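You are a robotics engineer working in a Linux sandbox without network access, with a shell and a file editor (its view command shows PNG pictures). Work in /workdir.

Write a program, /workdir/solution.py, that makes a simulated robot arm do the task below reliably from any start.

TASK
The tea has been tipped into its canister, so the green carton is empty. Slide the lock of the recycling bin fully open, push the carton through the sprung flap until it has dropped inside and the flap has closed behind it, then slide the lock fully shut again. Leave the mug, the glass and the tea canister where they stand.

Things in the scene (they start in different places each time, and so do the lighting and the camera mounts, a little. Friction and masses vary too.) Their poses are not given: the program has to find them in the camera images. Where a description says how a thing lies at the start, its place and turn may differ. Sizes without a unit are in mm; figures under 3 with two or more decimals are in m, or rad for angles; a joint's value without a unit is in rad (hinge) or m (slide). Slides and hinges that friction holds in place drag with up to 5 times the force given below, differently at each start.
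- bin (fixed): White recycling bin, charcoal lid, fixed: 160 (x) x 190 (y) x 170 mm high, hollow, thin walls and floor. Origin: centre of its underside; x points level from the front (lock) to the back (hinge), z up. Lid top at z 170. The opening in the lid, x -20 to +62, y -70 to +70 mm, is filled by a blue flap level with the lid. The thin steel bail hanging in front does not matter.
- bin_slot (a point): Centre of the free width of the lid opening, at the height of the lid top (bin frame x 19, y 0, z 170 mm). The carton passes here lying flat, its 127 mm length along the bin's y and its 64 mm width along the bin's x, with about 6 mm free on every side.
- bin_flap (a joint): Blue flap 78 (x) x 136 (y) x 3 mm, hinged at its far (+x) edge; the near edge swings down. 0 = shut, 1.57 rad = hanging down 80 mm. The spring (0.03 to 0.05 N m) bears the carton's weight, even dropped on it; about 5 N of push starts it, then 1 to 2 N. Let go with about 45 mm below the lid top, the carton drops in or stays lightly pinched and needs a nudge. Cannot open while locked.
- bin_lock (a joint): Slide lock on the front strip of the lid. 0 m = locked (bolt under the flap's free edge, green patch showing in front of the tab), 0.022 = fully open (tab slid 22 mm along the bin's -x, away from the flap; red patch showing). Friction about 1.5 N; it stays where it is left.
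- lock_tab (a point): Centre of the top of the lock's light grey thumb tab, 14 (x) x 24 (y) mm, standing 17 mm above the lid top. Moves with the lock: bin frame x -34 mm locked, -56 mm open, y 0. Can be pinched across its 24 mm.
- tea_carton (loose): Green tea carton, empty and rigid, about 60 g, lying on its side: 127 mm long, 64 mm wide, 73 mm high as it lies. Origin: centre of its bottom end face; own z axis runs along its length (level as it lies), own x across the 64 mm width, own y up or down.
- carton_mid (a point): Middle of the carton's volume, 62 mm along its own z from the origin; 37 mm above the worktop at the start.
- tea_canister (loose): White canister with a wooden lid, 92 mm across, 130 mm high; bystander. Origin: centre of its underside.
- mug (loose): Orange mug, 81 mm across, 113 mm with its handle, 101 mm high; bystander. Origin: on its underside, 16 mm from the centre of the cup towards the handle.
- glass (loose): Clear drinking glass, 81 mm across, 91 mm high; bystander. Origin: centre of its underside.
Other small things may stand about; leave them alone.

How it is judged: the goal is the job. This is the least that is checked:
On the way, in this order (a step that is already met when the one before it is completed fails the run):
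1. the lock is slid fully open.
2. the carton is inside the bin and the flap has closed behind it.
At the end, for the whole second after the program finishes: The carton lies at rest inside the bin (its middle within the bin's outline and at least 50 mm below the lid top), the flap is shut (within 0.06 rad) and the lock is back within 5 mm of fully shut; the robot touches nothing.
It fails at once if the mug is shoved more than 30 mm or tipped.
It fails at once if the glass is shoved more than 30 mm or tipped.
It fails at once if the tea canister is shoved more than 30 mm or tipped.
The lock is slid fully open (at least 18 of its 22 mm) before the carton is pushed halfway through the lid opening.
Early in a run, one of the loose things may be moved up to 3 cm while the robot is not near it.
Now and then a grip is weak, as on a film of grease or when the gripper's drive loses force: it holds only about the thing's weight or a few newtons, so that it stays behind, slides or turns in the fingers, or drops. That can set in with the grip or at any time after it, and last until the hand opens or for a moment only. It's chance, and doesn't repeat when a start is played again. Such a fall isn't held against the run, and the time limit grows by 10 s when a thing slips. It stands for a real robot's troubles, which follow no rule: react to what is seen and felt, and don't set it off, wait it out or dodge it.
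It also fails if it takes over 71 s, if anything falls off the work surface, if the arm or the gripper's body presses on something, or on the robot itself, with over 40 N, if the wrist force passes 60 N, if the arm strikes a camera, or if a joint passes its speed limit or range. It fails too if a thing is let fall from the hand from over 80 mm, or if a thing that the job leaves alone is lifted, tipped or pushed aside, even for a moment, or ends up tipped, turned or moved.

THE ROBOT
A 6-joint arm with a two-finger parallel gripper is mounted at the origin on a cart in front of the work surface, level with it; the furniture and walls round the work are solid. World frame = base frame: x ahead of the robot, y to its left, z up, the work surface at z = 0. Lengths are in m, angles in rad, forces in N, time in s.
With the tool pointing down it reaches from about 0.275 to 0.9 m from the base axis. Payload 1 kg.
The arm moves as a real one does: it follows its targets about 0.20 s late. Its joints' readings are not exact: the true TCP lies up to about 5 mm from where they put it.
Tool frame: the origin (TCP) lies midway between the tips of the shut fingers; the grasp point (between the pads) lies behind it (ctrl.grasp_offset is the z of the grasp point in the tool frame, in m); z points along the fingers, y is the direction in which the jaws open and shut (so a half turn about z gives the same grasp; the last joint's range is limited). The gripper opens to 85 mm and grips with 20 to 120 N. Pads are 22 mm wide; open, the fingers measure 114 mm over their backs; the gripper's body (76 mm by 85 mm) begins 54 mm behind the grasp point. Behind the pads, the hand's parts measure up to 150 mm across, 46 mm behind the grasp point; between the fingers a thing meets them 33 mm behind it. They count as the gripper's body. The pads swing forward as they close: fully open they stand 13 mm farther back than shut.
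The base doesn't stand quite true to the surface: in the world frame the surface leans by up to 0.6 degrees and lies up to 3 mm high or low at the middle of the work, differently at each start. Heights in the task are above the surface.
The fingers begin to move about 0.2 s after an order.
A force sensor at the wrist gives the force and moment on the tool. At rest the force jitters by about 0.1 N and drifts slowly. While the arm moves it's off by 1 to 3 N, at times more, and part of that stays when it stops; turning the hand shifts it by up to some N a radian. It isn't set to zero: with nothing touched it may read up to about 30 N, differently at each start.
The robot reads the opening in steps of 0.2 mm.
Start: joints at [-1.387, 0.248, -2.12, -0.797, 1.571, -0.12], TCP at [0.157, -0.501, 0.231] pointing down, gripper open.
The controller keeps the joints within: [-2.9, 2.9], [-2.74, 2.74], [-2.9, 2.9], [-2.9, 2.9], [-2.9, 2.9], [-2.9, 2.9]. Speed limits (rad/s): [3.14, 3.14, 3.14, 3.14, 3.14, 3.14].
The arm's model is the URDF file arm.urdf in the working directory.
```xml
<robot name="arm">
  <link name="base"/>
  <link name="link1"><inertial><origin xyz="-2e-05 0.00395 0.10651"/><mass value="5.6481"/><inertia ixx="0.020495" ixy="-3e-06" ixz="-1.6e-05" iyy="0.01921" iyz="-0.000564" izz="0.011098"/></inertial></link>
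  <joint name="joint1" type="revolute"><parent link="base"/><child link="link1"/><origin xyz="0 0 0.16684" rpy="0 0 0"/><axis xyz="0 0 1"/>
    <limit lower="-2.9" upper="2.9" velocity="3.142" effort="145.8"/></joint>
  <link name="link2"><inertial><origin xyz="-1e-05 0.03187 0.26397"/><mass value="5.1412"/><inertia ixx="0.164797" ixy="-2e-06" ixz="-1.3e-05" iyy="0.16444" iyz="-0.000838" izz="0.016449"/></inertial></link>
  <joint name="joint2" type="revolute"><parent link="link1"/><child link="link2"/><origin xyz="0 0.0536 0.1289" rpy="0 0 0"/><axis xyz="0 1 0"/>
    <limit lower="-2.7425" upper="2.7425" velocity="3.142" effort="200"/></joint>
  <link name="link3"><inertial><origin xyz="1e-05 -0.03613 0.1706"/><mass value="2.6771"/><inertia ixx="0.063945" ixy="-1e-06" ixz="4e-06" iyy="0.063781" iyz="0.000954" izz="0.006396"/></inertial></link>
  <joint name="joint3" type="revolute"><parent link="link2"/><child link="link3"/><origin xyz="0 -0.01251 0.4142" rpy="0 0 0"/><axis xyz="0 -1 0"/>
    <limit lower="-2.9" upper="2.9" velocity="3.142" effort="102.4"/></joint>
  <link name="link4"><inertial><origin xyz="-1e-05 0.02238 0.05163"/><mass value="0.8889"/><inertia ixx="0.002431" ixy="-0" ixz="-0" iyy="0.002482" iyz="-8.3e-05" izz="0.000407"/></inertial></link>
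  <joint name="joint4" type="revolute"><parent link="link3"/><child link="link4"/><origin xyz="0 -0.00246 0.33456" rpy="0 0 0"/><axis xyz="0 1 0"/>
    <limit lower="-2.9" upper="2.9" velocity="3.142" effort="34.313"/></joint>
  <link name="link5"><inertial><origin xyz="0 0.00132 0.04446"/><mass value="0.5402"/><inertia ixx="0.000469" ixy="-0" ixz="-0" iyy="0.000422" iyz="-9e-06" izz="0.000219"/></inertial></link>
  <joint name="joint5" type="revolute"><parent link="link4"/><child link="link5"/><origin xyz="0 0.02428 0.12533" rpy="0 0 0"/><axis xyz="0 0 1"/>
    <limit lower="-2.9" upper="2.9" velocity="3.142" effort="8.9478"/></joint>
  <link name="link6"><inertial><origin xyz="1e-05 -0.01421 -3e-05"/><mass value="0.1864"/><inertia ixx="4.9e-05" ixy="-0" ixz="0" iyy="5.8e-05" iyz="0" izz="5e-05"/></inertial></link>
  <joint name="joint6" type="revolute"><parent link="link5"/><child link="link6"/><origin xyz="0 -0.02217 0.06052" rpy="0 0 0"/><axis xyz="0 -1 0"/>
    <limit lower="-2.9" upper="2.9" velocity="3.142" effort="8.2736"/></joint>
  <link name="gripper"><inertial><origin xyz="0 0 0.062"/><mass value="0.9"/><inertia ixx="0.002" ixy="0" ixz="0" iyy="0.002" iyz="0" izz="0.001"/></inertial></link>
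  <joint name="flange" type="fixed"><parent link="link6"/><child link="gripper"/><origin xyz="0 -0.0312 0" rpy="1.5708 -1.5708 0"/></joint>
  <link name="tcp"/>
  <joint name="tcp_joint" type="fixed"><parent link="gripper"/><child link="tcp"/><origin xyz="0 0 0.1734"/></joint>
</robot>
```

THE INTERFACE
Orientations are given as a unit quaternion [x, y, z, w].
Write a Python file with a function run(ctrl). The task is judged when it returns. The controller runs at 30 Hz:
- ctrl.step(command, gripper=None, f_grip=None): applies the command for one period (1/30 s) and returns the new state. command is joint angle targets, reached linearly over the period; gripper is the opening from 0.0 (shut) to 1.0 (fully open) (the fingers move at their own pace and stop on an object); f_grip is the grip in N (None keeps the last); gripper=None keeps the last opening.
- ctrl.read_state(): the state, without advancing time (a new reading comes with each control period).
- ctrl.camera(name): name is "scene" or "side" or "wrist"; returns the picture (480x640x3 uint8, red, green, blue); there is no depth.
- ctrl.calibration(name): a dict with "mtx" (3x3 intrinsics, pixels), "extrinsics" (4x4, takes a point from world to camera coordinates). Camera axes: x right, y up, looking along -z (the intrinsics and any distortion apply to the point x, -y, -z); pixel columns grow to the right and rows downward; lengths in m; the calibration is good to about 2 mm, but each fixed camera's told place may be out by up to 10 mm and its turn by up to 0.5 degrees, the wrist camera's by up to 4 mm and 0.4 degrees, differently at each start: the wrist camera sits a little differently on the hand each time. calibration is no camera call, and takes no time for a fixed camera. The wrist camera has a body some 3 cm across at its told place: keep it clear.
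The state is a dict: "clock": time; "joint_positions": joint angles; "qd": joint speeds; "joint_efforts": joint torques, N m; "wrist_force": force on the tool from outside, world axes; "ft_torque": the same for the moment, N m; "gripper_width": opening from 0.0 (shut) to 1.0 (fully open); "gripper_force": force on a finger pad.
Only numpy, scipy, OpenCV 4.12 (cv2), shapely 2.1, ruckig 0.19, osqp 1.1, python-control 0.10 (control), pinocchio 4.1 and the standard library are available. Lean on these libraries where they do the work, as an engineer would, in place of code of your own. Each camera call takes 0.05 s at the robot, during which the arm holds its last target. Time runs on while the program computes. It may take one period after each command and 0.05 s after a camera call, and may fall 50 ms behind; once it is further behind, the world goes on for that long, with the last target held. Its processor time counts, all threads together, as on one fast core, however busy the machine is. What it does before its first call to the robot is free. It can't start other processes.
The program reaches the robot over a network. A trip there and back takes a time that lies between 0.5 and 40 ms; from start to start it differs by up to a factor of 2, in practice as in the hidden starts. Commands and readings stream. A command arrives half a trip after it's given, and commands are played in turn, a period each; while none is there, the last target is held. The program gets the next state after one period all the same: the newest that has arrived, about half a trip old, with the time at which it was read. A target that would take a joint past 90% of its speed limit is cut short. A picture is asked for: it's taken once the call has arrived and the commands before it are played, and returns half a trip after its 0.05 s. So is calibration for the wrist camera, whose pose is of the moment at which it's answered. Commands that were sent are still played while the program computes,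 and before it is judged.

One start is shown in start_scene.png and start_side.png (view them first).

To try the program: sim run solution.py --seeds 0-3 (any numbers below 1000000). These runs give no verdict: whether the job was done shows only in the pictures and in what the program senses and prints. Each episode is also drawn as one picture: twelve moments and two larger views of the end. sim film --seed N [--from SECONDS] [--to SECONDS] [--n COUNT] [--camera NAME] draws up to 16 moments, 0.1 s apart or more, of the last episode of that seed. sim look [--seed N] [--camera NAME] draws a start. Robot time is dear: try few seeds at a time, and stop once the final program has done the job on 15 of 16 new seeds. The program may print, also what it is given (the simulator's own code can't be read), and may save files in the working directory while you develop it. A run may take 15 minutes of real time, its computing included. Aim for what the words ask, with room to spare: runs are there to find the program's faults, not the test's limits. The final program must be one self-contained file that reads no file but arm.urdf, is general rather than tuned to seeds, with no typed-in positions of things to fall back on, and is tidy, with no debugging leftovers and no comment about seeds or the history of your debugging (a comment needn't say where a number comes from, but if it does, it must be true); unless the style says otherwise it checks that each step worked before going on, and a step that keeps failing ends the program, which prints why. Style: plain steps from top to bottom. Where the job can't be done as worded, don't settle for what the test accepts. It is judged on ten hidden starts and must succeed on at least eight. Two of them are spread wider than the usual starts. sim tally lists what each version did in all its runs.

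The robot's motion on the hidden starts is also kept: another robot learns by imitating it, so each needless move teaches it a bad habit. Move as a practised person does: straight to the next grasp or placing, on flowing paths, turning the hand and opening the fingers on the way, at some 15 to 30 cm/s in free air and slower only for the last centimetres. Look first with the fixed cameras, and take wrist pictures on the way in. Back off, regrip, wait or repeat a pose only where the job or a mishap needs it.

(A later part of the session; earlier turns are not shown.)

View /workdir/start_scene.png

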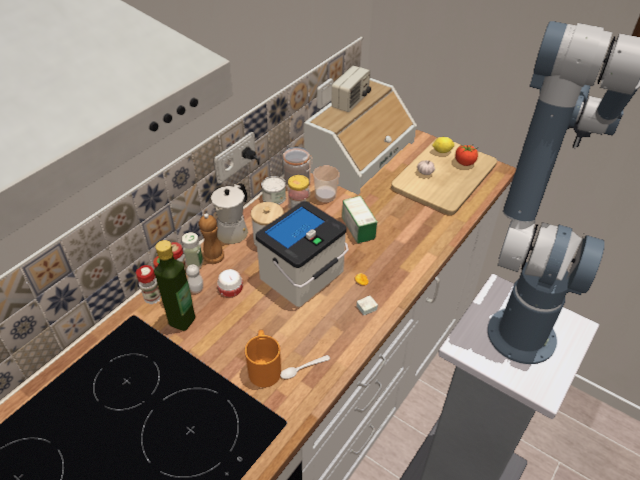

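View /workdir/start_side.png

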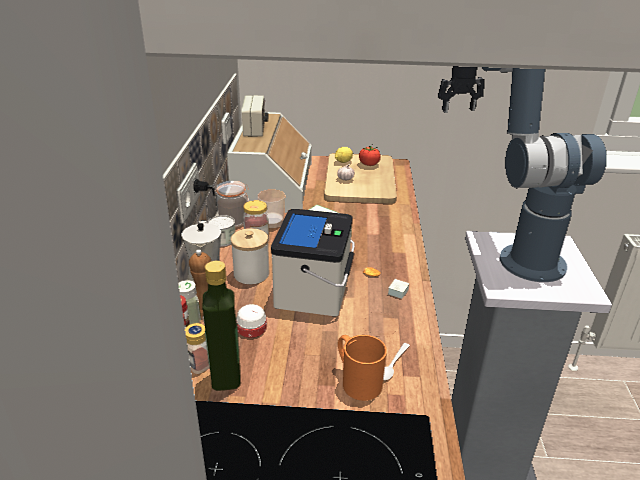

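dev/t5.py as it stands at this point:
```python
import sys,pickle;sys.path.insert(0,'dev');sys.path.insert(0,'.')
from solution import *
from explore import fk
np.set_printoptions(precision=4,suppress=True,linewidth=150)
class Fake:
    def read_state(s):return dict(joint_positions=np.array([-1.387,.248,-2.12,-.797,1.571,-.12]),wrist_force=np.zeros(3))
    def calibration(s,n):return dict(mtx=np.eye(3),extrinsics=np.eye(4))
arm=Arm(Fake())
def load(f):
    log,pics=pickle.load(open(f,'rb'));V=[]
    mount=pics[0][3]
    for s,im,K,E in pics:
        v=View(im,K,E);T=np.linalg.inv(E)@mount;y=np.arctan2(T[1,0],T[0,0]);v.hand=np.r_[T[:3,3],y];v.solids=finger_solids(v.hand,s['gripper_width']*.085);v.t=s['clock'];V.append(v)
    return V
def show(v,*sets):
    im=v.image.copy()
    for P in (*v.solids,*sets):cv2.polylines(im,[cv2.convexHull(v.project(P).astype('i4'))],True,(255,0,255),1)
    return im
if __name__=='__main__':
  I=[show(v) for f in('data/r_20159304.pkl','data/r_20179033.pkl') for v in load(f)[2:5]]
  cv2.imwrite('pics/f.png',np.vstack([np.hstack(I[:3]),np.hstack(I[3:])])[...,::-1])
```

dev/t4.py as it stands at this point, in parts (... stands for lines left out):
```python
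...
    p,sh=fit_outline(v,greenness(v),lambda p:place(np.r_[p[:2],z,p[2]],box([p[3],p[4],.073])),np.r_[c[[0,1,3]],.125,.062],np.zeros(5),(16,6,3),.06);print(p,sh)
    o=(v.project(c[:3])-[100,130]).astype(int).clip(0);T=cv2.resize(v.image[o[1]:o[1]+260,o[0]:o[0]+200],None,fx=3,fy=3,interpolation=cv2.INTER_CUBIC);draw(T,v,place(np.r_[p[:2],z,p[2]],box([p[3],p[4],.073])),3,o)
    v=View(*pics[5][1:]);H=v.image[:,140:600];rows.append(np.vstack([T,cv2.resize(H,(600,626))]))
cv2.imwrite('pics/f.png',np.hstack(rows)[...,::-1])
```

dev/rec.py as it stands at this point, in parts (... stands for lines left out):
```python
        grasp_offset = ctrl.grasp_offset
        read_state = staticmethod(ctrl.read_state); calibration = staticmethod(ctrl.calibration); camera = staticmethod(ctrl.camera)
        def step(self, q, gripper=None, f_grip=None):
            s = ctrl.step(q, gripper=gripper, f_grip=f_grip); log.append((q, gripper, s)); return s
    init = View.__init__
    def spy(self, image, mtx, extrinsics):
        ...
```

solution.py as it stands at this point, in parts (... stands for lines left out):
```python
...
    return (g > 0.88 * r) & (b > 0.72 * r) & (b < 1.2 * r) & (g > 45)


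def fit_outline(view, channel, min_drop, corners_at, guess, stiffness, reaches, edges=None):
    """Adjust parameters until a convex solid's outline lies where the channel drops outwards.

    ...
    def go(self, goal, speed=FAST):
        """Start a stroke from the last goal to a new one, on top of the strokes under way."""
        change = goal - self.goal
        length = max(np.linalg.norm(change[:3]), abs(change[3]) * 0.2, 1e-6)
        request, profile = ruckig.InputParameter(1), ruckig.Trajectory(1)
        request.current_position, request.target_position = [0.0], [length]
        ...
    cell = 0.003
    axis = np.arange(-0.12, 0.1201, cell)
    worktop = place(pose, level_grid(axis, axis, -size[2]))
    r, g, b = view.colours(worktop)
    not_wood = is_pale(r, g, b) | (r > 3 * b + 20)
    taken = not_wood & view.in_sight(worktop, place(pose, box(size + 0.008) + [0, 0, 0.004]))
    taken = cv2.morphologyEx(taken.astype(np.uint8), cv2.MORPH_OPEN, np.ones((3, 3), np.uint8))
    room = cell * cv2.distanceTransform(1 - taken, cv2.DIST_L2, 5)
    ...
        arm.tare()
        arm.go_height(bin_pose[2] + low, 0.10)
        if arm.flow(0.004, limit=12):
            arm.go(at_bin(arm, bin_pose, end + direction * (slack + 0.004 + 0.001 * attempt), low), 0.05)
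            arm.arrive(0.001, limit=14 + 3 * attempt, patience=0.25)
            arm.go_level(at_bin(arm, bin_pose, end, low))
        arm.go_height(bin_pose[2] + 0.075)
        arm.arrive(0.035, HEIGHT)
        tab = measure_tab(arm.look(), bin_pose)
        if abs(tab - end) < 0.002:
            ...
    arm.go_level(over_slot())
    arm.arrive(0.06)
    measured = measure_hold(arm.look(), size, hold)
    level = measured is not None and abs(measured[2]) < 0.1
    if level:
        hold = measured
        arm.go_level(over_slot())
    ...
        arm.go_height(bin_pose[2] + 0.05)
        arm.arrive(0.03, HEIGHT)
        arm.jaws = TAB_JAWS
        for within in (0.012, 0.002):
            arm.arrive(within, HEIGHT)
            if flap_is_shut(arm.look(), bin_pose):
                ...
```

```bash
cd /workdir; python3 - <<'E'
s=open('solution.py').read()
def rep(a,b):
    global s
    assert s.count(a)==1,a
    s=s.replace(a,b)
rep('''slack + 0.004 + 0.001 * attempt), low), 0.05)
            arm.arrive(0.001, limit=14 + 3 * attempt, patience=0.25)''','''slack + 0.0025 + 0.001 * attempt), low), 0.05)
            arm.arrive(0.001, limit=15 + 3 * attempt, patience=0.2)''')
rep("arm.arrive(0.035, HEIGHT)","arm.arrive(0.043, HEIGHT)")
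rep("for within in (0.012, 0.002):","for within in (0.016, 0.001):")
rep("abs(change[3]) * 0.2,","abs(change[3]) * 0.165,")
rep("abs(measured[2]) < 0.1\n","abs(measured[2]) < 0.12\n")
rep('''    r, g, b = view.colours(worktop)
    not_wood = is_pale(r, g, b) | (r > 3 * b + 20)
    taken = not_wood & view''','''    taken = ~is_wood(*view.colours(worktop)) & view''')
rep('''def fit_outline(''','''def is_wood(r, g, b):
    return (g > 0.55 * r) & (g < 0.9 * r) & (b > 0.45 * g) & (b < 0.9 * g)


def fit_outline(''')
open('solution.py','w').write(s)
E
cat > dev/t7.py <<'E'
import sys,glob;sys.path.insert(0,'dev')
from t5 import *
I=[]
for f in sorted(glob.glob('data/r_202[78]*')+glob.glob('data/r_203*')):
    for v in load(f):
        if 6.2<v.t<8:
            im=v.image.copy();m=~is_wood(*cv2.split(im.astype('f4')));m=cv2.morphologyEx(m.astype('u1'),cv2.MORPH_OPEN,np.ones((9,9),'u1'))>0;im[m]=im[m]//2+np.array([0,0,127],'u1');I.append(im)
I+=[im*0]*2
cv2.imwrite('pics/f.png',np.vstack([np.hstack(I[k*3:k*3+3]) for k in range(3)])[...,::-1])
E
python3 dev/t7.py
python3 - <<'E'
s=open('/workdir/dev/rec.py').read()
s=s.replace("            s = ctrl.step(q,","            gripper = mishap(ctrl.read_state(), gripper)\n            s = ctrl.step(q,")
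s=s.replace("    class C:","""    A = Arm(ctrl); st = dict(t0=None, fired=None)
    def mishap(s, g):
        if MODE is None: return g
        p = A.pose_at(s['joint_positions']); t = s['clock']
        if st['t0'] is None and s['gripper_force'] > 20 and s['gripper_width'] > .6: st['t0'], st['p0'] = t, p
        if st['t0'] is not None and st['fired'] is None:
            st['zmax'] = max(st.get('zmax', 0), p[2]); d = np.linalg.norm(p[:2] - st['p0'][:2])
            if {'stay': True, 'lift': p[2] > .11, 'carry': d > .01, 'late': d > .09, 'slot': p[2] < st['zmax'] - .002 and st['zmax'] > .2,
                'push': p[2] < st['zmax'] - .022 and st['zmax'] > .2}[MODE]:
                st['fired'] = t; print('%5.2f forced slip' % t, MODE)
        if st['fired'] is not None and g == 0 and t < st['fired'] + {'stay': .7, 'push': 2}.get(MODE, .3): return .78
        return g
    class C:""")
open('/workdir/dev/rec.py','w').write(s)
E
cat > dev/go.sh <<'E'
#!/bin/bash
cd /workdir; (cat solution.py dev/rec.py; echo "MODE = $1") > dev/try.py; sim run dev/try.py --seeds $2 | grep -v -e camera_shift -e 'hold fit' -e drawn | cut -c1-190
E
chmod +x dev/go.sh; dev/go.sh "'stay'" 3; dev/go.sh "'carry'" 4;  dev/go.sh "'late'" 5,7; dev/go.sh "'slot'" 6; dev/go.sh "'push'" 8
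```

View /workdir/pics/f.png

```text
seed 3: ran (26.73 s, 0.61 s of it while the program computed)
  peaks (forces smoothed over 0.04 s; joint_speed as a share of its limit): {'wrist_N': 23.6, 'joint_speed': 0.55}
  printed:
     0.11 find_bin_and_carton (([ 0.5309, -0.0178,  0.17  ,  0.0569]), Carton(pose=([0.465 , 0.2   , 0.073 , 1.3963]), size=([0.127, 0.064, 0.073])))
     2.69 measure_bin [ 0.5277 -0.0255  0.1676  0.0443]
     4.88 measure_tab -0.056499999999999995
     6.07 measure_carton ((0.9916666666666667), Carton(pose=([0.489 , 0.1808, 0.0719, 1.321 ]), size=([0.127, 0.064, 0.073])))
     6.12 plan_grasp [ 0.489   0.1808  0.047  -1.8206]
     8.02 forced slip stay
    10.33 measure_carton ((0.11666666666666667), Carton(pose=([0.4681, 0.1019, 0.0897, 0.9784]), size=([0.127, 0.064, 0.073])))
    10.33 measure_carton ((0.13333333333333333), Carton(pose=([0.4628, 0.1058, 0.0671, 1.0055]), size=([0.127, 0.073, 0.064])))
    10.40 measure_carton ((0.225), Carton(pose=([0.5014, 0.1331, 0.1214, 1.3132]), size=([0.073, 0.064, 0.127])))
    10.45 measure_carton (0.0, Carton(pose=([ 0.5277, -0.0255,  0.2406,  0.0443]), size=([0.127, 0.064, 0.073])))
    10.45 measure_carton (0.0, Carton(pose=([ 0.5277, -0.0255,  0.2156,  0.0443]), size=([0.127, 0.064, 0.073])))
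    10.54 measure_carton (0.0, Carton(pose=([ 0.5277, -0.0255,  0.1906,  0.0443]), size=([0.127, 0.064, 0.073])))
    10.54 measure_carton (0.0, Carton(pose=([ 0.5277, -0.0255,  0.2316,  0.0443]), size=([0.127, 0.073, 0.064])))
    10.62 measure_carton (0.0, Carton(pose=([ 0.5277, -0.0255,  0.2066,  0.0443]), size=([0.127, 0.073, 0.064])))
    10.62 measure_carton (0.0, Carton(pose=([0.5019, 0.0574, 0.1824, 0.3912]), size=([0.127, 0.073, 0.064])))
    10.78 find_again Carton(pose=([0.755 , 0.45  , 0.1246, 2.9671]), size=([0.073, 0.064, 0.127]))
    13.07 measure_carton (0.0, Carton(pose=([0.755 , 0.45  , 0.1246, 2.9671]), size=([0.073, 0.064, 0.127])))
    13.22 measure_carton (0.0, Carton(pose=([0.755 , 0.45  , 0.1246, 2.9671]), size=([0.073, 0.064, 0.127])))
    13.44 measure_carton (0.0, Carton(pose=([0.755 , 0.45  , 0.1246, 2.9671]), size=([0.073, 0.064, 0.127])))
    14.57 measure_carton ((0.43333333333333335), Carton(pose=([0.6896, 0.4708, 0.0526, 0.0736]), size=([0.127, 0.064, 0.073])))
    14.57 measure_carton ((0.475), Carton(pose=([0.6935, 0.4772, 0.0648, 0.1173]), size=([0.127, 0.073, 0.064])))
    14.57 measure_carton ((0.4583333333333333), Carton(pose=([0.7177, 0.4799, 0.1142, 1.6996]), size=([0.073, 0.064, 0.127])))
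    14.72 find_again Carton(pose=([0.49  , 0.19  , 0.0706, 1.3963]), size=([0.127, 0.064, 0.073]))
    16.56 measure_carton ((1.0), Carton(pose=([0.4896, 0.1808, 0.0727, 1.3087]), size=([0.127, 0.064, 0.073])))
    16.56 plan_grasp [ 0.4896  0.1808  0.0478 -1.8329]
    20.01 measure_hold [0.0019 0.0205 0.0087]
    21.57 measure_hold [0.002  0.0206 0.0094]
    21.83 post True
    22.48 flap_is_shut True
    25.10 measure_tab -0.034499999999999975
    Done: the carton is in the bin, and the bin is locked.
    data/r_20450220.pkl
1 run
seed 4: ran (29.77 s, 1.17 s of it while the program computed)
  peaks (forces smoothed over 0.04 s; joint_speed as a share of its limit): {'wrist_N': 14.43, 'joint_speed': 0.45}
  printed:
     0.17 find_bin_and_carton (([ 0.5117,  0.1338,  0.17  , -0.2793]), Carton(pose=([ 0.48  , -0.19  ,  0.073 ,  0.8727]), size=([0.127, 0.064, 0.073])))
     3.23 measure_bin [ 0.5153  0.1331  0.173  -0.3056]
     5.38 measure_tab -0.056999999999999995
     6.99 measure_carton ((1.0), Carton(pose=([ 0.4957, -0.1958,  0.0795,  0.7677]), size=([0.127, 0.064, 0.073])))
     6.99 plan_grasp [ 0.4957 -0.1958  0.0546 -2.3739]
     9.82 forced slip carry
    11.65 measure_carton (0.0, Carton(pose=([0.432 , 0.0412, 0.0761, 0.8391]), size=([0.127, 0.064, 0.073])))
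    11.65 measure_carton (0.0, Carton(pose=([0.4329, 0.0444, 0.0646, 0.8364]), size=([0.127, 0.073, 0.064])))
    11.65 measure_carton (0.0, Carton(pose=([0.5328, 0.1268, 0.13  , 0.    ]), size=([0.073, 0.064, 0.127])))
    11.70 measure_carton (0.0, Carton(pose=([ 0.5153,  0.1331,  0.246 , -0.3056]), size=([0.127, 0.064, 0.073])))
    11.70 measure_carton (0.0, Carton(pose=([ 0.5153,  0.1331,  0.221 , -0.3056]), size=([0.127, 0.064, 0.073])))
    11.75 measure_carton (0.0, Carton(pose=([ 0.5153,  0.1331,  0.196 , -0.3056]), size=([0.127, 0.064, 0.073])))
    11.75 measure_carton (0.0, Carton(pose=([ 0.5153,  0.1331,  0.237 , -0.3056]), size=([0.127, 0.073, 0.064])))
    11.81 measure_carton (0.0, Carton(pose=([ 0.5153,  0.1331,  0.212 , -0.3056]), size=([0.127, 0.073, 0.064])))
    11.81 measure_carton (0.0, Carton(pose=([ 0.5153,  0.1331,  0.187 , -0.3056]), size=([0.127, 0.073, 0.064])))
    11.95 find_again Carton(pose=([ 0.4   , -0.015 ,  0.067 ,  1.2217]), size=([0.127, 0.073, 0.064]))
    13.13 measure_carton ((1.0), Carton(pose=([ 0.403 , -0.0199,  0.0721,  1.2164]), size=([0.127, 0.073, 0.064])))
    13.13 plan_grasp [ 0.403  -0.0199  0.0446 -1.9252]
    16.59 measure_hold [0.0013 0.0203 0.0031]
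    17.48 measure_hold [ 0.0012  0.0205 -0.0021]
    17.74 post False
    18.93 measure_carton (0.0, Carton(pose=([0.5351, 0.129 , 0.076 , 0.    ]), size=([0.127, 0.064, 0.073])))
    18.93 measure_carton ((0.5583333333333333), Carton(pose=([0.5239, 0.2334, 0.0605, 1.2553]), size=([0.127, 0.073, 0.064])))
    18.98 measure_carton (0.0, Carton(pose=([0.5351, 0.129 , 0.13  , 0.    ]), size=([0.073, 0.064, 0.127])))
    18.98 measure_carton ((0.6916666666666667), Carton(pose=([0.5286, 0.1304, 0.2377, 1.2689]), size=([0.127, 0.064, 0.073])))
    19.07 measure_carton ((0.7333333333333333), Carton(pose=([0.5374, 0.1274, 0.238 , 1.2563]), size=([0.127, 0.064, 0.073])))
    19.07 measure_carton ((0.39166666666666666), Carton(pose=([0.5317, 0.1342, 0.1864, 1.4788]), size=([0.127, 0.064, 0.073])))
    19.14 measure_carton ((0.9833333333333333), Carton(pose=([0.533 , 0.1287, 0.2381, 1.2611]), size=([0.127, 0.073, 0.064])))
    19.14 measure_carton (0.0, Carton(pose=([ 0.5153,  0.1331,  0.212 , -0.3056]), size=([0.127, 0.073, 0.064])))
    19.19 measure_carton ((0.48333333333333334), Carton(pose=([0.5307, 0.1334, 0.1885, 1.3893]), size=([0.127, 0.073, 0.064])))
    19.19 find_again Carton(pose=([0.533 , 0.1287, 0.2381, 1.2611]), size=([0.127, 0.073, 0.064]))
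    19.31 measure_carton ((0.9833333333333333), Carton(pose=([0.5331, 0.1288, 0.2381, 1.2597]), size=([0.127, 0.073, 0.064])))
    19.31 plan_grasp [ 0.5331  0.1288  0.2106 -1.8819]
    21.20 measure_hold [ 0.0005  0.0223 -0.0018]
    22.12 measure_hold [ 0.0004  0.0226 -0.0036]
    22.38 post False
    23.57 measure_carton (0.0, Carton(pose=([0.5351, 0.1287, 0.076 , 0.    ]), size=([0.127, 0.064, 0.073])))
    23.57 measure_carton ((0.5583333333333333), Carton(pose=([0.5248, 0.2347, 0.0596, 1.2629]), size=([0.127, 0.073, 0.064])))
    23.62 measure_carton (0.0, Carton(pose=([0.5351, 0.1287, 0.13  , 0.    ]), size=([0.073, 0.064, 0.127])))
    23.68 measure_carton ((0.6666666666666666), Carton(pose=([0.5295, 0.1305, 0.238 , 1.2797]), size=([0.127, 0.064, 0.073])))
    23.68 measure_carton ((0.5666666666666667), Carton(pose=([0.5347, 0.1289, 0.2389, 1.3331]), size=([0.127, 0.064, 0.073])))
    23.75 measure_carton ((0.39166666666666666), Carton(pose=([0.5317, 0.1341, 0.2056, 1.4789]), size=([0.127, 0.064, 0.073])))
    23.80 measure_carton ((0.9916666666666667), Carton(pose=([0.5337, 0.1291, 0.238 , 1.2649]), size=([0.127, 0.073, 0.064])))
    23.80 measure_carton (0.0, Carton(pose=([ 0.5153,  0.1331,  0.212 , -0.3056]), size=([0.127, 0.073, 0.064])))
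    23.88 measure_carton ((0.5083333333333333), Carton(pose=([0.5311, 0.1339, 0.1898, 1.4022]), size=([0.127, 0.073, 0.064])))
    23.88 find_again Carton(pose=([0.5337, 0.1291, 0.238 , 1.2649]), size=([0.127, 0.073, 0.064]))
    23.98 measure_carton ((0.9916666666666667), Carton(pose=([0.5337, 0.1291, 0.238 , 1.2646]), size=([0.127, 0.073, 0.064])))
    23.98 plan_grasp [ 0.5337  0.1291  0.2105 -1.877 ]
    25.86 measure_hold [ 0.0002  0.0224 -0.0023]
    26.74 measure_hold [ 0.0003  0.0227 -0.0007]
    27.01 post False
    28.20 measure_carton (0.0, Carton(pose=([0.5347, 0.1282, 0.076 , 0.    ]), size=([0.127, 0.064, 0.073])))
    28.20 measure_carton ((0.575), Carton(pose=([0.5244, 0.2347, 0.0594, 1.2602]), size=([0.127, 0.073, 0.064])))
    28.20 measure_carton (0.0, Carton(pose=([0.5347, 0.1282, 0.13  , 0.    ]), size=([0.073, 0.064, 0.127])))
    28.27 measure_carton ((0.5333333333333333), Carton(pose=([0.5306, 0.1298, 0.2381, 1.2995]), size=([0.127, 0.064, 0.073])))
    28.33 measure_carton ((0.7), Carton(pose=([0.5289, 0.1305, 0.2377, 1.2704]), size=([0.127, 0.064, 0.073])))
    28.33 measure_carton (0.0, Carton(pose=([ 0.5153,  0.1331,  0.196 , -0.3056]), size=([0.127, 0.064, 0.073])))
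    28.42 measure_carton ((0.975), Carton(pose=([0.5333, 0.1289, 0.238 , 1.2612]), size=([0.127, 0.073, 0.064])))
    28.42 measure_carton (0.0, Carton(pose=([ 0.5153,  0.1331,  0.212 , -0.3056]), size=([0.127, 0.073, 0.064])))
    28.48 measure_carton ((0.475), Carton(pose=([0.5309, 0.1338, 0.188 , 1.3994]), size=([0.127, 0.073, 0.064])))
    28.48 find_again Carton(pose=([0.5333, 0.1289, 0.238 , 1.2612]), size=([0.127, 0.073, 0.064]))
    Stopped: the carton is not in the bin after 4 tries.
    data/r_20505387.pkl
1 run
seed 5: ran (40.64 s, 1.24 s of it while the program computed)
  peaks (forces smoothed over 0.04 s; joint_speed as a share of its limit): {'wrist_N': 17.14, 'joint_speed': 0.54}
  printed:
     0.11 find_bin_and_carton (([0.5327, 0.1615, 0.17  , 0.2801]), Carton(pose=([ 0.45  , -0.095 ,  0.073 ,  0.3491]), size=([0.127, 0.064, 0.073])))
     3.23 measure_bin [0.5281 0.1583 0.17   0.259 ]
     5.38 measure_tab -0.056499999999999995
     6.67 measure_carton ((1.0), Carton(pose=([ 0.4189, -0.0849,  0.0732,  0.3048]), size=([0.127, 0.064, 0.073])))
     6.67 plan_grasp [ 0.4189 -0.0849  0.0483  0.3048]
     8.98 measure_carton ((1.0), Carton(pose=([ 0.4199, -0.085 ,  0.0719,  0.3063]), size=([0.127, 0.064, 0.073])))
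     8.98 plan_grasp [ 0.4199 -0.085   0.0471  0.3063]
    12.15 forced slip late
    12.71 measure_hold None
    14.03 measure_carton (0.0, Carton(pose=([0.5461, 0.163 , 0.073 , 0.    ]), size=([0.127, 0.064, 0.073])))
    14.03 measure_carton (0.0, Carton(pose=([0.5461, 0.163 , 0.064 , 0.    ]), size=([0.127, 0.073, 0.064])))
    14.03 measure_carton (0.0, Carton(pose=([0.5461, 0.163 , 0.127 , 0.    ]), size=([0.073, 0.064, 0.127])))
    14.07 measure_carton (0.0, Carton(pose=([0.5281, 0.1583, 0.243 , 0.259 ]), size=([0.127, 0.064, 0.073])))
    14.07 measure_carton (0.0, Carton(pose=([0.5281, 0.1583, 0.218 , 0.259 ]), size=([0.127, 0.064, 0.073])))
    14.12 measure_carton (0.0, Carton(pose=([0.5281, 0.1583, 0.193 , 0.259 ]), size=([0.127, 0.064, 0.073])))
    14.12 measure_carton (0.0, Carton(pose=([0.5281, 0.1583, 0.234 , 0.259 ]), size=([0.127, 0.073, 0.064])))
    14.18 measure_carton (0.0, Carton(pose=([0.5281, 0.1583, 0.209 , 0.259 ]), size=([0.127, 0.073, 0.064])))
    14.18 measure_carton (0.0, Carton(pose=([0.5281, 0.1583, 0.184 , 0.259 ]), size=([0.127, 0.073, 0.064])))
    14.47 find_again Carton(pose=([0.535 , 0.    , 0.127 , 2.0944]), size=([0.073, 0.064, 0.127]))
    15.53 measure_carton ((1.0), Carton(pose=([ 0.5317, -0.0067,  0.1269,  2.0814]), size=([0.073, 0.064, 0.127])))
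    15.58 plan_grasp [ 0.5341 -0.0109  0.102  -1.0602]
    17.98 measure_carton ((1.0), Carton(pose=([ 0.5329, -0.0069,  0.123 ,  2.0704]), size=([0.073, 0.064, 0.127])))
    17.98 plan_grasp [ 0.5329 -0.0069  0.0981 -1.0712]
    21.07 measure_hold [-0.0003  0.0282 -0.0001]
    23.42 measure_hold [-0.0005  0.0221 -0.0046]
    23.68 post True
    24.34 flap_is_shut False
    24.79 flap_is_shut False
    26.54 flap_is_shut False
    27.00 flap_is_shut False
    28.88 flap_is_shut False
    29.33 flap_is_shut False
    31.32 flap_is_shut False
    31.77 flap_is_shut False
    32.89 measure_carton ((0.4), Carton(pose=([0.4819, 0.1006, 0.0525, 1.802 ]), size=([0.127, 0.064, 0.073])))
    32.89 measure_carton ((0.275), Carton(pose=([0.4652, 0.1007, 0.0615, 1.5372]), size=([0.127, 0.073, 0.064])))
    32.95 measure_carton ((0.36666666666666664), Carton(pose=([0.4762, 0.1119, 0.1269, 0.2718]), size=([0.073, 0.064, 0.127])))
    33.00 measure_carton ((0.24166666666666667), Carton(pose=([0.5084, 0.1201, 0.2263, 1.8398]), size=([0.127, 0.064, 0.073])))
    33.00 measure_carton ((0.26666666666666666), Carton(pose=([0.5058, 0.1191, 0.2186, 1.8357]), size=([0.127, 0.064, 0.073])))
    33.08 measure_carton ((0.39166666666666666), Carton(pose=([0.4996, 0.1169, 0.202 , 1.8264]), size=([0.127, 0.064, 0.073])))
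    33.08 measure_carton (0.0, Carton(pose=([0.5281, 0.1583, 0.234 , 0.259 ]), size=([0.127, 0.073, 0.064])))
    33.15 measure_carton ((0.30833333333333335), Carton(pose=([0.4986, 0.1153, 0.1859, 1.8259]), size=([0.127, 0.073, 0.064])))
    33.15 measure_carton ((0.36666666666666664), Carton(pose=([0.4929, 0.1124, 0.1699, 1.8252]), size=([0.127, 0.073, 0.064])))
    33.38 find_again Carton(pose=([0.755 , 0.45  , 0.127 , 2.2689]), size=([0.073, 0.064, 0.127]))
    35.10 measure_carton ((0.48623853211009177), Carton(pose=([0.7168, 0.4941, 0.1434, 0.4783]), size=([0.073, 0.064, 0.127])))
    35.25 measure_carton ((0.4166666666666667), Carton(pose=([0.6981, 0.4861, 0.135 , 1.2007]), size=([0.073, 0.064, 0.127])))
    35.47 measure_carton (0.0, Carton(pose=([0.755 , 0.45  , 0.127 , 2.2689]), size=([0.073, 0.064, 0.127])))
    36.59 measure_carton ((0.23333333333333334), Carton(pose=([0.7088, 0.4992, 0.0586, 2.1274]), size=([0.127, 0.064, 0.073])))
    36.59 measure_carton ((0.275), Carton(pose=([0.7095, 0.4984, 0.0587, 2.2012]), size=([0.127, 0.073, 0.064])))
    36.59 measure_carton (0.0, Carton(pose=([0.7557, 0.4504, 0.127 , 0.    ]), size=([0.073, 0.064, 0.127])))
    36.76 find_again Carton(pose=([0.75  , 0.45  , 0.127 , 1.5708]), size=([0.073, 0.064, 0.127]))
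    37.41 measure_carton ((0.5666666666666667), Carton(pose=([0.7235, 0.4878, 0.1036, 1.9663]), size=([0.073, 0.064, 0.127])))
    37.69 measure_carton ((0.39166666666666666), Carton(pose=([0.7098, 0.4985, 0.1234, 0.5919]), size=([0.073, 0.064, 0.127])))
    37.88 measure_carton ((0.5166666666666667), Carton(pose=([0.7198, 0.4987, 0.1339, 0.1812]), size=([0.073, 0.064, 0.127])))
    39.10 measure_carton (0.0, Carton(pose=([0.7502, 0.4501, 0.073 , 0.    ]), size=([0.127, 0.064, 0.073])))
    39.10 measure_carton ((0.4166666666666667), Carton(pose=([0.7176, 0.5076, 0.064 , 1.7134]), size=([0.127, 0.073, 0.064])))
    39.15 measure_carton (0.0, Carton(pose=([0.7502, 0.4501, 0.127 , 0.    ]), size=([0.073, 0.064, 0.127])))
    39.34 find_again Carton(pose=([0.755 , 0.45  , 0.127 , 2.2689]), size=([0.073, 0.064, 0.127]))
    Stopped: the carton is not in the bin after 4 tries.
    data/r_20581093.pkl
seed 7: ran (22.07 s, 0.57 s of it while the program computed)
  peaks (forces smoothed over 0.04 s; joint_speed as a share of its limit): {'wrist_N': 19.83, 'joint_speed': 0.54}
  printed:
     0.25 find_bin_and_carton (([ 0.5135, -0.021 ,  0.17  , -0.2081]), Carton(pose=([0.55  , 0.185 , 0.073 , 0.5236]), size=([0.127, 0.064, 0.073])))
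     2.81 measure_bin [ 0.5315 -0.0356  0.1708 -0.2042]
     5.26 measure_tab -0.056499999999999995
     7.03 measure_carton ((1.0), Carton(pose=([0.5534, 0.1661, 0.0762, 0.4753]), size=([0.127, 0.064, 0.073])))
     7.03 plan_grasp [0.5534 0.1661 0.0513 0.4753]
    10.16 forced slip late
    10.45 measure_hold [0.0007 0.0206 0.0058]
    12.17 measure_carton ((0.48333333333333334), Carton(pose=([ 0.5335, -0.0655,  0.0735,  1.2035]), size=([0.127, 0.064, 0.073])))
    12.17 measure_carton ((0.48333333333333334), Carton(pose=([ 0.5363, -0.0704,  0.0646,  1.2045]), size=([0.127, 0.073, 0.064])))
    12.17 measure_carton ((0.5), Carton(pose=([ 0.5322, -0.0703,  0.1281,  1.2207]), size=([0.073, 0.064, 0.127])))
    12.26 measure_carton ((0.8875), Carton(pose=([ 0.5611, -0.0028,  0.2442,  1.1796]), size=([0.127, 0.064, 0.073])))
    12.32 measure_carton (0.0, Carton(pose=([ 0.5315, -0.0356,  0.2188, -0.2042]), size=([0.127, 0.064, 0.073])))
    12.38 measure_carton (0.0, Carton(pose=([ 0.5315, -0.0356,  0.1938, -0.2042]), size=([0.127, 0.064, 0.073])))
    12.44 measure_carton ((0.75), Carton(pose=([ 0.5575, -0.0014,  0.2436,  1.178 ]), size=([0.127, 0.073, 0.064])))
    12.50 measure_carton ((0.7375), Carton(pose=([ 0.5659, -0.001 ,  0.2132,  1.1717]), size=([0.127, 0.073, 0.064])))
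    12.55 measure_carton (0.0, Carton(pose=([ 0.5315, -0.0356,  0.1848, -0.2042]), size=([0.127, 0.073, 0.064])))
    12.55 find_again Carton(pose=([ 0.5611, -0.0028,  0.2442,  1.1796]), size=([0.127, 0.064, 0.073]))
    13.07 measure_carton ((0.975), Carton(pose=([ 0.5612, -0.0028,  0.2442,  1.1785]), size=([0.127, 0.064, 0.073])))
    13.07 plan_grasp [ 0.5612 -0.0028  0.2194  1.1785]
    14.92 measure_hold [ 0.0007  0.0226 -0.0146]
    16.84 measure_hold [ 0.0006  0.0224 -0.0158]
    17.11 post True
    17.76 flap_is_shut True
    20.44 measure_tab -0.034499999999999975
    Done: the carton is in the bin, and the bin is locked.
    data/r_20554948.pkl
2 run
seed 6: ran (23.64 s, 1.2 s of it while the program computed)
  peaks (forces smoothed over 0.04 s; joint_speed as a share of its limit): {'wrist_N': 29.3, 'joint_speed': 0.39}
  printed:
     0.17 find_bin_and_carton (([ 0.4901, -0.052 ,  0.17  ,  0.2564]), Carton(pose=([0.55  , 0.235 , 0.073 , 2.9671]), size=([0.127, 0.064, 0.073])))
     2.55 measure_bin [ 0.4771 -0.0546  0.1731  0.243 ]
     4.87 measure_tab -0.056999999999999995
     6.47 measure_carton ((1.0), Carton(pose=([0.5647, 0.2251, 0.0782, 3.0031]), size=([0.127, 0.064, 0.073])))
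     6.47 plan_grasp [ 0.5647  0.2251  0.0533 -0.1385]
    10.43 measure_hold [0.     0.0155 0.0076]
    10.82 forced slip slot
    11.94 measure_hold [0.0001 0.028  0.0108]
    12.21 post False
    13.66 measure_carton (0.0, Carton(pose=([ 0.4951, -0.05  ,  0.0761,  0.    ]), size=([0.127, 0.064, 0.073])))
    13.66 measure_carton (0.0, Carton(pose=([ 0.4951, -0.05  ,  0.0671,  0.    ]), size=([0.127, 0.073, 0.064])))
    13.66 measure_carton (0.0, Carton(pose=([ 0.4951, -0.05  ,  0.1301,  0.    ]), size=([0.073, 0.064, 0.127])))
    13.72 measure_carton (0.0, Carton(pose=([ 0.4771, -0.0546,  0.2461,  0.243 ]), size=([0.127, 0.064, 0.073])))
    13.72 measure_carton (0.0, Carton(pose=([ 0.4771, -0.0546,  0.2211,  0.243 ]), size=([0.127, 0.064, 0.073])))
    13.78 measure_carton (0.0, Carton(pose=([ 0.4771, -0.0546,  0.1961,  0.243 ]), size=([0.127, 0.064, 0.073])))
    13.78 measure_carton (0.0, Carton(pose=([ 0.4771, -0.0546,  0.2371,  0.243 ]), size=([0.127, 0.073, 0.064])))
    13.85 measure_carton (0.0, Carton(pose=([ 0.4771, -0.0546,  0.2121,  0.243 ]), size=([0.127, 0.073, 0.064])))
    13.85 measure_carton (0.0, Carton(pose=([ 0.4771, -0.0546,  0.1871,  0.243 ]), size=([0.127, 0.073, 0.064])))
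    14.03 find_again Carton(pose=([0.755 , 0.45  , 0.1301, 1.5708]), size=([0.073, 0.064, 0.127]))
    16.48 measure_carton (0.0, Carton(pose=([0.755 , 0.45  , 0.1301, 1.5708]), size=([0.073, 0.064, 0.127])))
    16.64 measure_carton ((0.5083333333333333), Carton(pose=([0.7209, 0.5032, 0.151 , 0.185 ]), size=([0.073, 0.064, 0.127])))
    16.86 measure_carton ((0.5166666666666667), Carton(pose=([0.7204, 0.5013, 0.1477, 0.1863]), size=([0.073, 0.064, 0.127])))
    18.07 measure_carton (0.0, Carton(pose=([0.7556, 0.4497, 0.0761, 0.    ]), size=([0.127, 0.064, 0.073])))
    18.07 measure_carton ((0.425), Carton(pose=([0.7189, 0.5075, 0.0693, 1.7329]), size=([0.127, 0.073, 0.064])))
    18.12 measure_carton (0.0, Carton(pose=([0.7556, 0.4497, 0.1301, 0.    ]), size=([0.073, 0.064, 0.127])))
    18.30 find_again Carton(pose=([0.755 , 0.45  , 0.1301, 1.5708]), size=([0.073, 0.064, 0.127]))
    18.90 measure_carton (0.0, Carton(pose=([0.755 , 0.45  , 0.1301, 1.5708]), size=([0.073, 0.064, 0.127])))
    18.95 measure_carton (0.0, Carton(pose=([0.755 , 0.45  , 0.1301, 1.5708]), size=([0.073, 0.064, 0.127])))
    19.01 measure_carton ((0.4), Carton(pose=([0.7234, 0.4831, 0.1451, 0.1715]), size=([0.073, 0.064, 0.127])))
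    20.02 measure_carton (0.0, Carton(pose=([0.7561, 0.4506, 0.0761, 0.    ]), size=([0.127, 0.064, 0.073])))
    20.02 measure_carton ((0.45), Carton(pose=([0.7193, 0.5074, 0.069 , 1.743 ]), size=([0.127, 0.073, 0.064])))
    20.02 measure_carton (0.0, Carton(pose=([0.7561, 0.4506, 0.1301, 0.    ]), size=([0.073, 0.064, 0.127])))
    20.30 find_again Carton(pose=([0.755 , 0.45  , 0.1301, 1.5708]), size=([0.073, 0.064, 0.127]))
    20.90 measure_carton (0.0, Carton(pose=([0.755 , 0.45  , 0.1301, 1.5708]), size=([0.073, 0.064, 0.127])))
    20.95 measure_carton ((0.4083333333333333), Carton(pose=([0.7226, 0.4882, 0.1274, 0.1698]), size=([0.073, 0.064, 0.127])))
    21.06 measure_carton ((0.5416666666666666), Carton(pose=([0.7267, 0.4919, 0.1186, 1.7352]), size=([0.073, 0.064, 0.127])))
    22.07 measure_carton (0.0, Carton(pose=([0.7561, 0.4506, 0.0761, 0.    ]), size=([0.127, 0.064, 0.073])))
    22.07 measure_carton ((0.43333333333333335), Carton(pose=([0.7192, 0.5076, 0.0677, 1.7417]), size=([0.127, 0.073, 0.064])))
    22.13 measure_carton (0.0, Carton(pose=([0.7561, 0.4506, 0.1301, 0.    ]), size=([0.073, 0.064, 0.127])))
    22.34 find_again Carton(pose=([0.755 , 0.45  , 0.1301, 1.5708]), size=([0.073, 0.064, 0.127]))
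    Stopped: the carton is not in the bin after 4 tries.
    data/r_20635578.pkl
1 run
seed 8: ran (18.78 s, 0.13 s of it while the program computed)
  peaks (forces smoothed over 0.04 s; joint_speed as a share of its limit): {'wrist_N': 17.92, 'joint_speed': 0.33}
  printed:
     0.17 find_bin_and_carton (([ 0.5304,  0.216 ,  0.17  , -0.0708]), Carton(pose=([ 0.445 , -0.205 ,  0.073 ,  1.2217]), size=([0.127, 0.064, 0.073])))
     3.50 measure_bin [ 0.5197  0.2215  0.1693 -0.0934]
     5.78 measure_tab -0.056499999999999995
     7.80 measure_carton ((1.0), Carton(pose=([ 0.4449, -0.1925,  0.0752,  1.1061]), size=([0.127, 0.064, 0.073])))
     7.80 plan_grasp [ 0.4449 -0.1925  0.0503 -2.0355]
    11.96 measure_hold [-0.0002  0.0202 -0.0255]
    12.66 forced slip push
    13.51 measure_hold [ 0.0012  0.016  -0.0177]
    13.74 post True
    14.39 flap_is_shut True
    17.12 measure_tab -0.034499999999999975
    Done: the carton is in the bin, and the bin is locked.
    data/r_20676276.pkl
1 run
```

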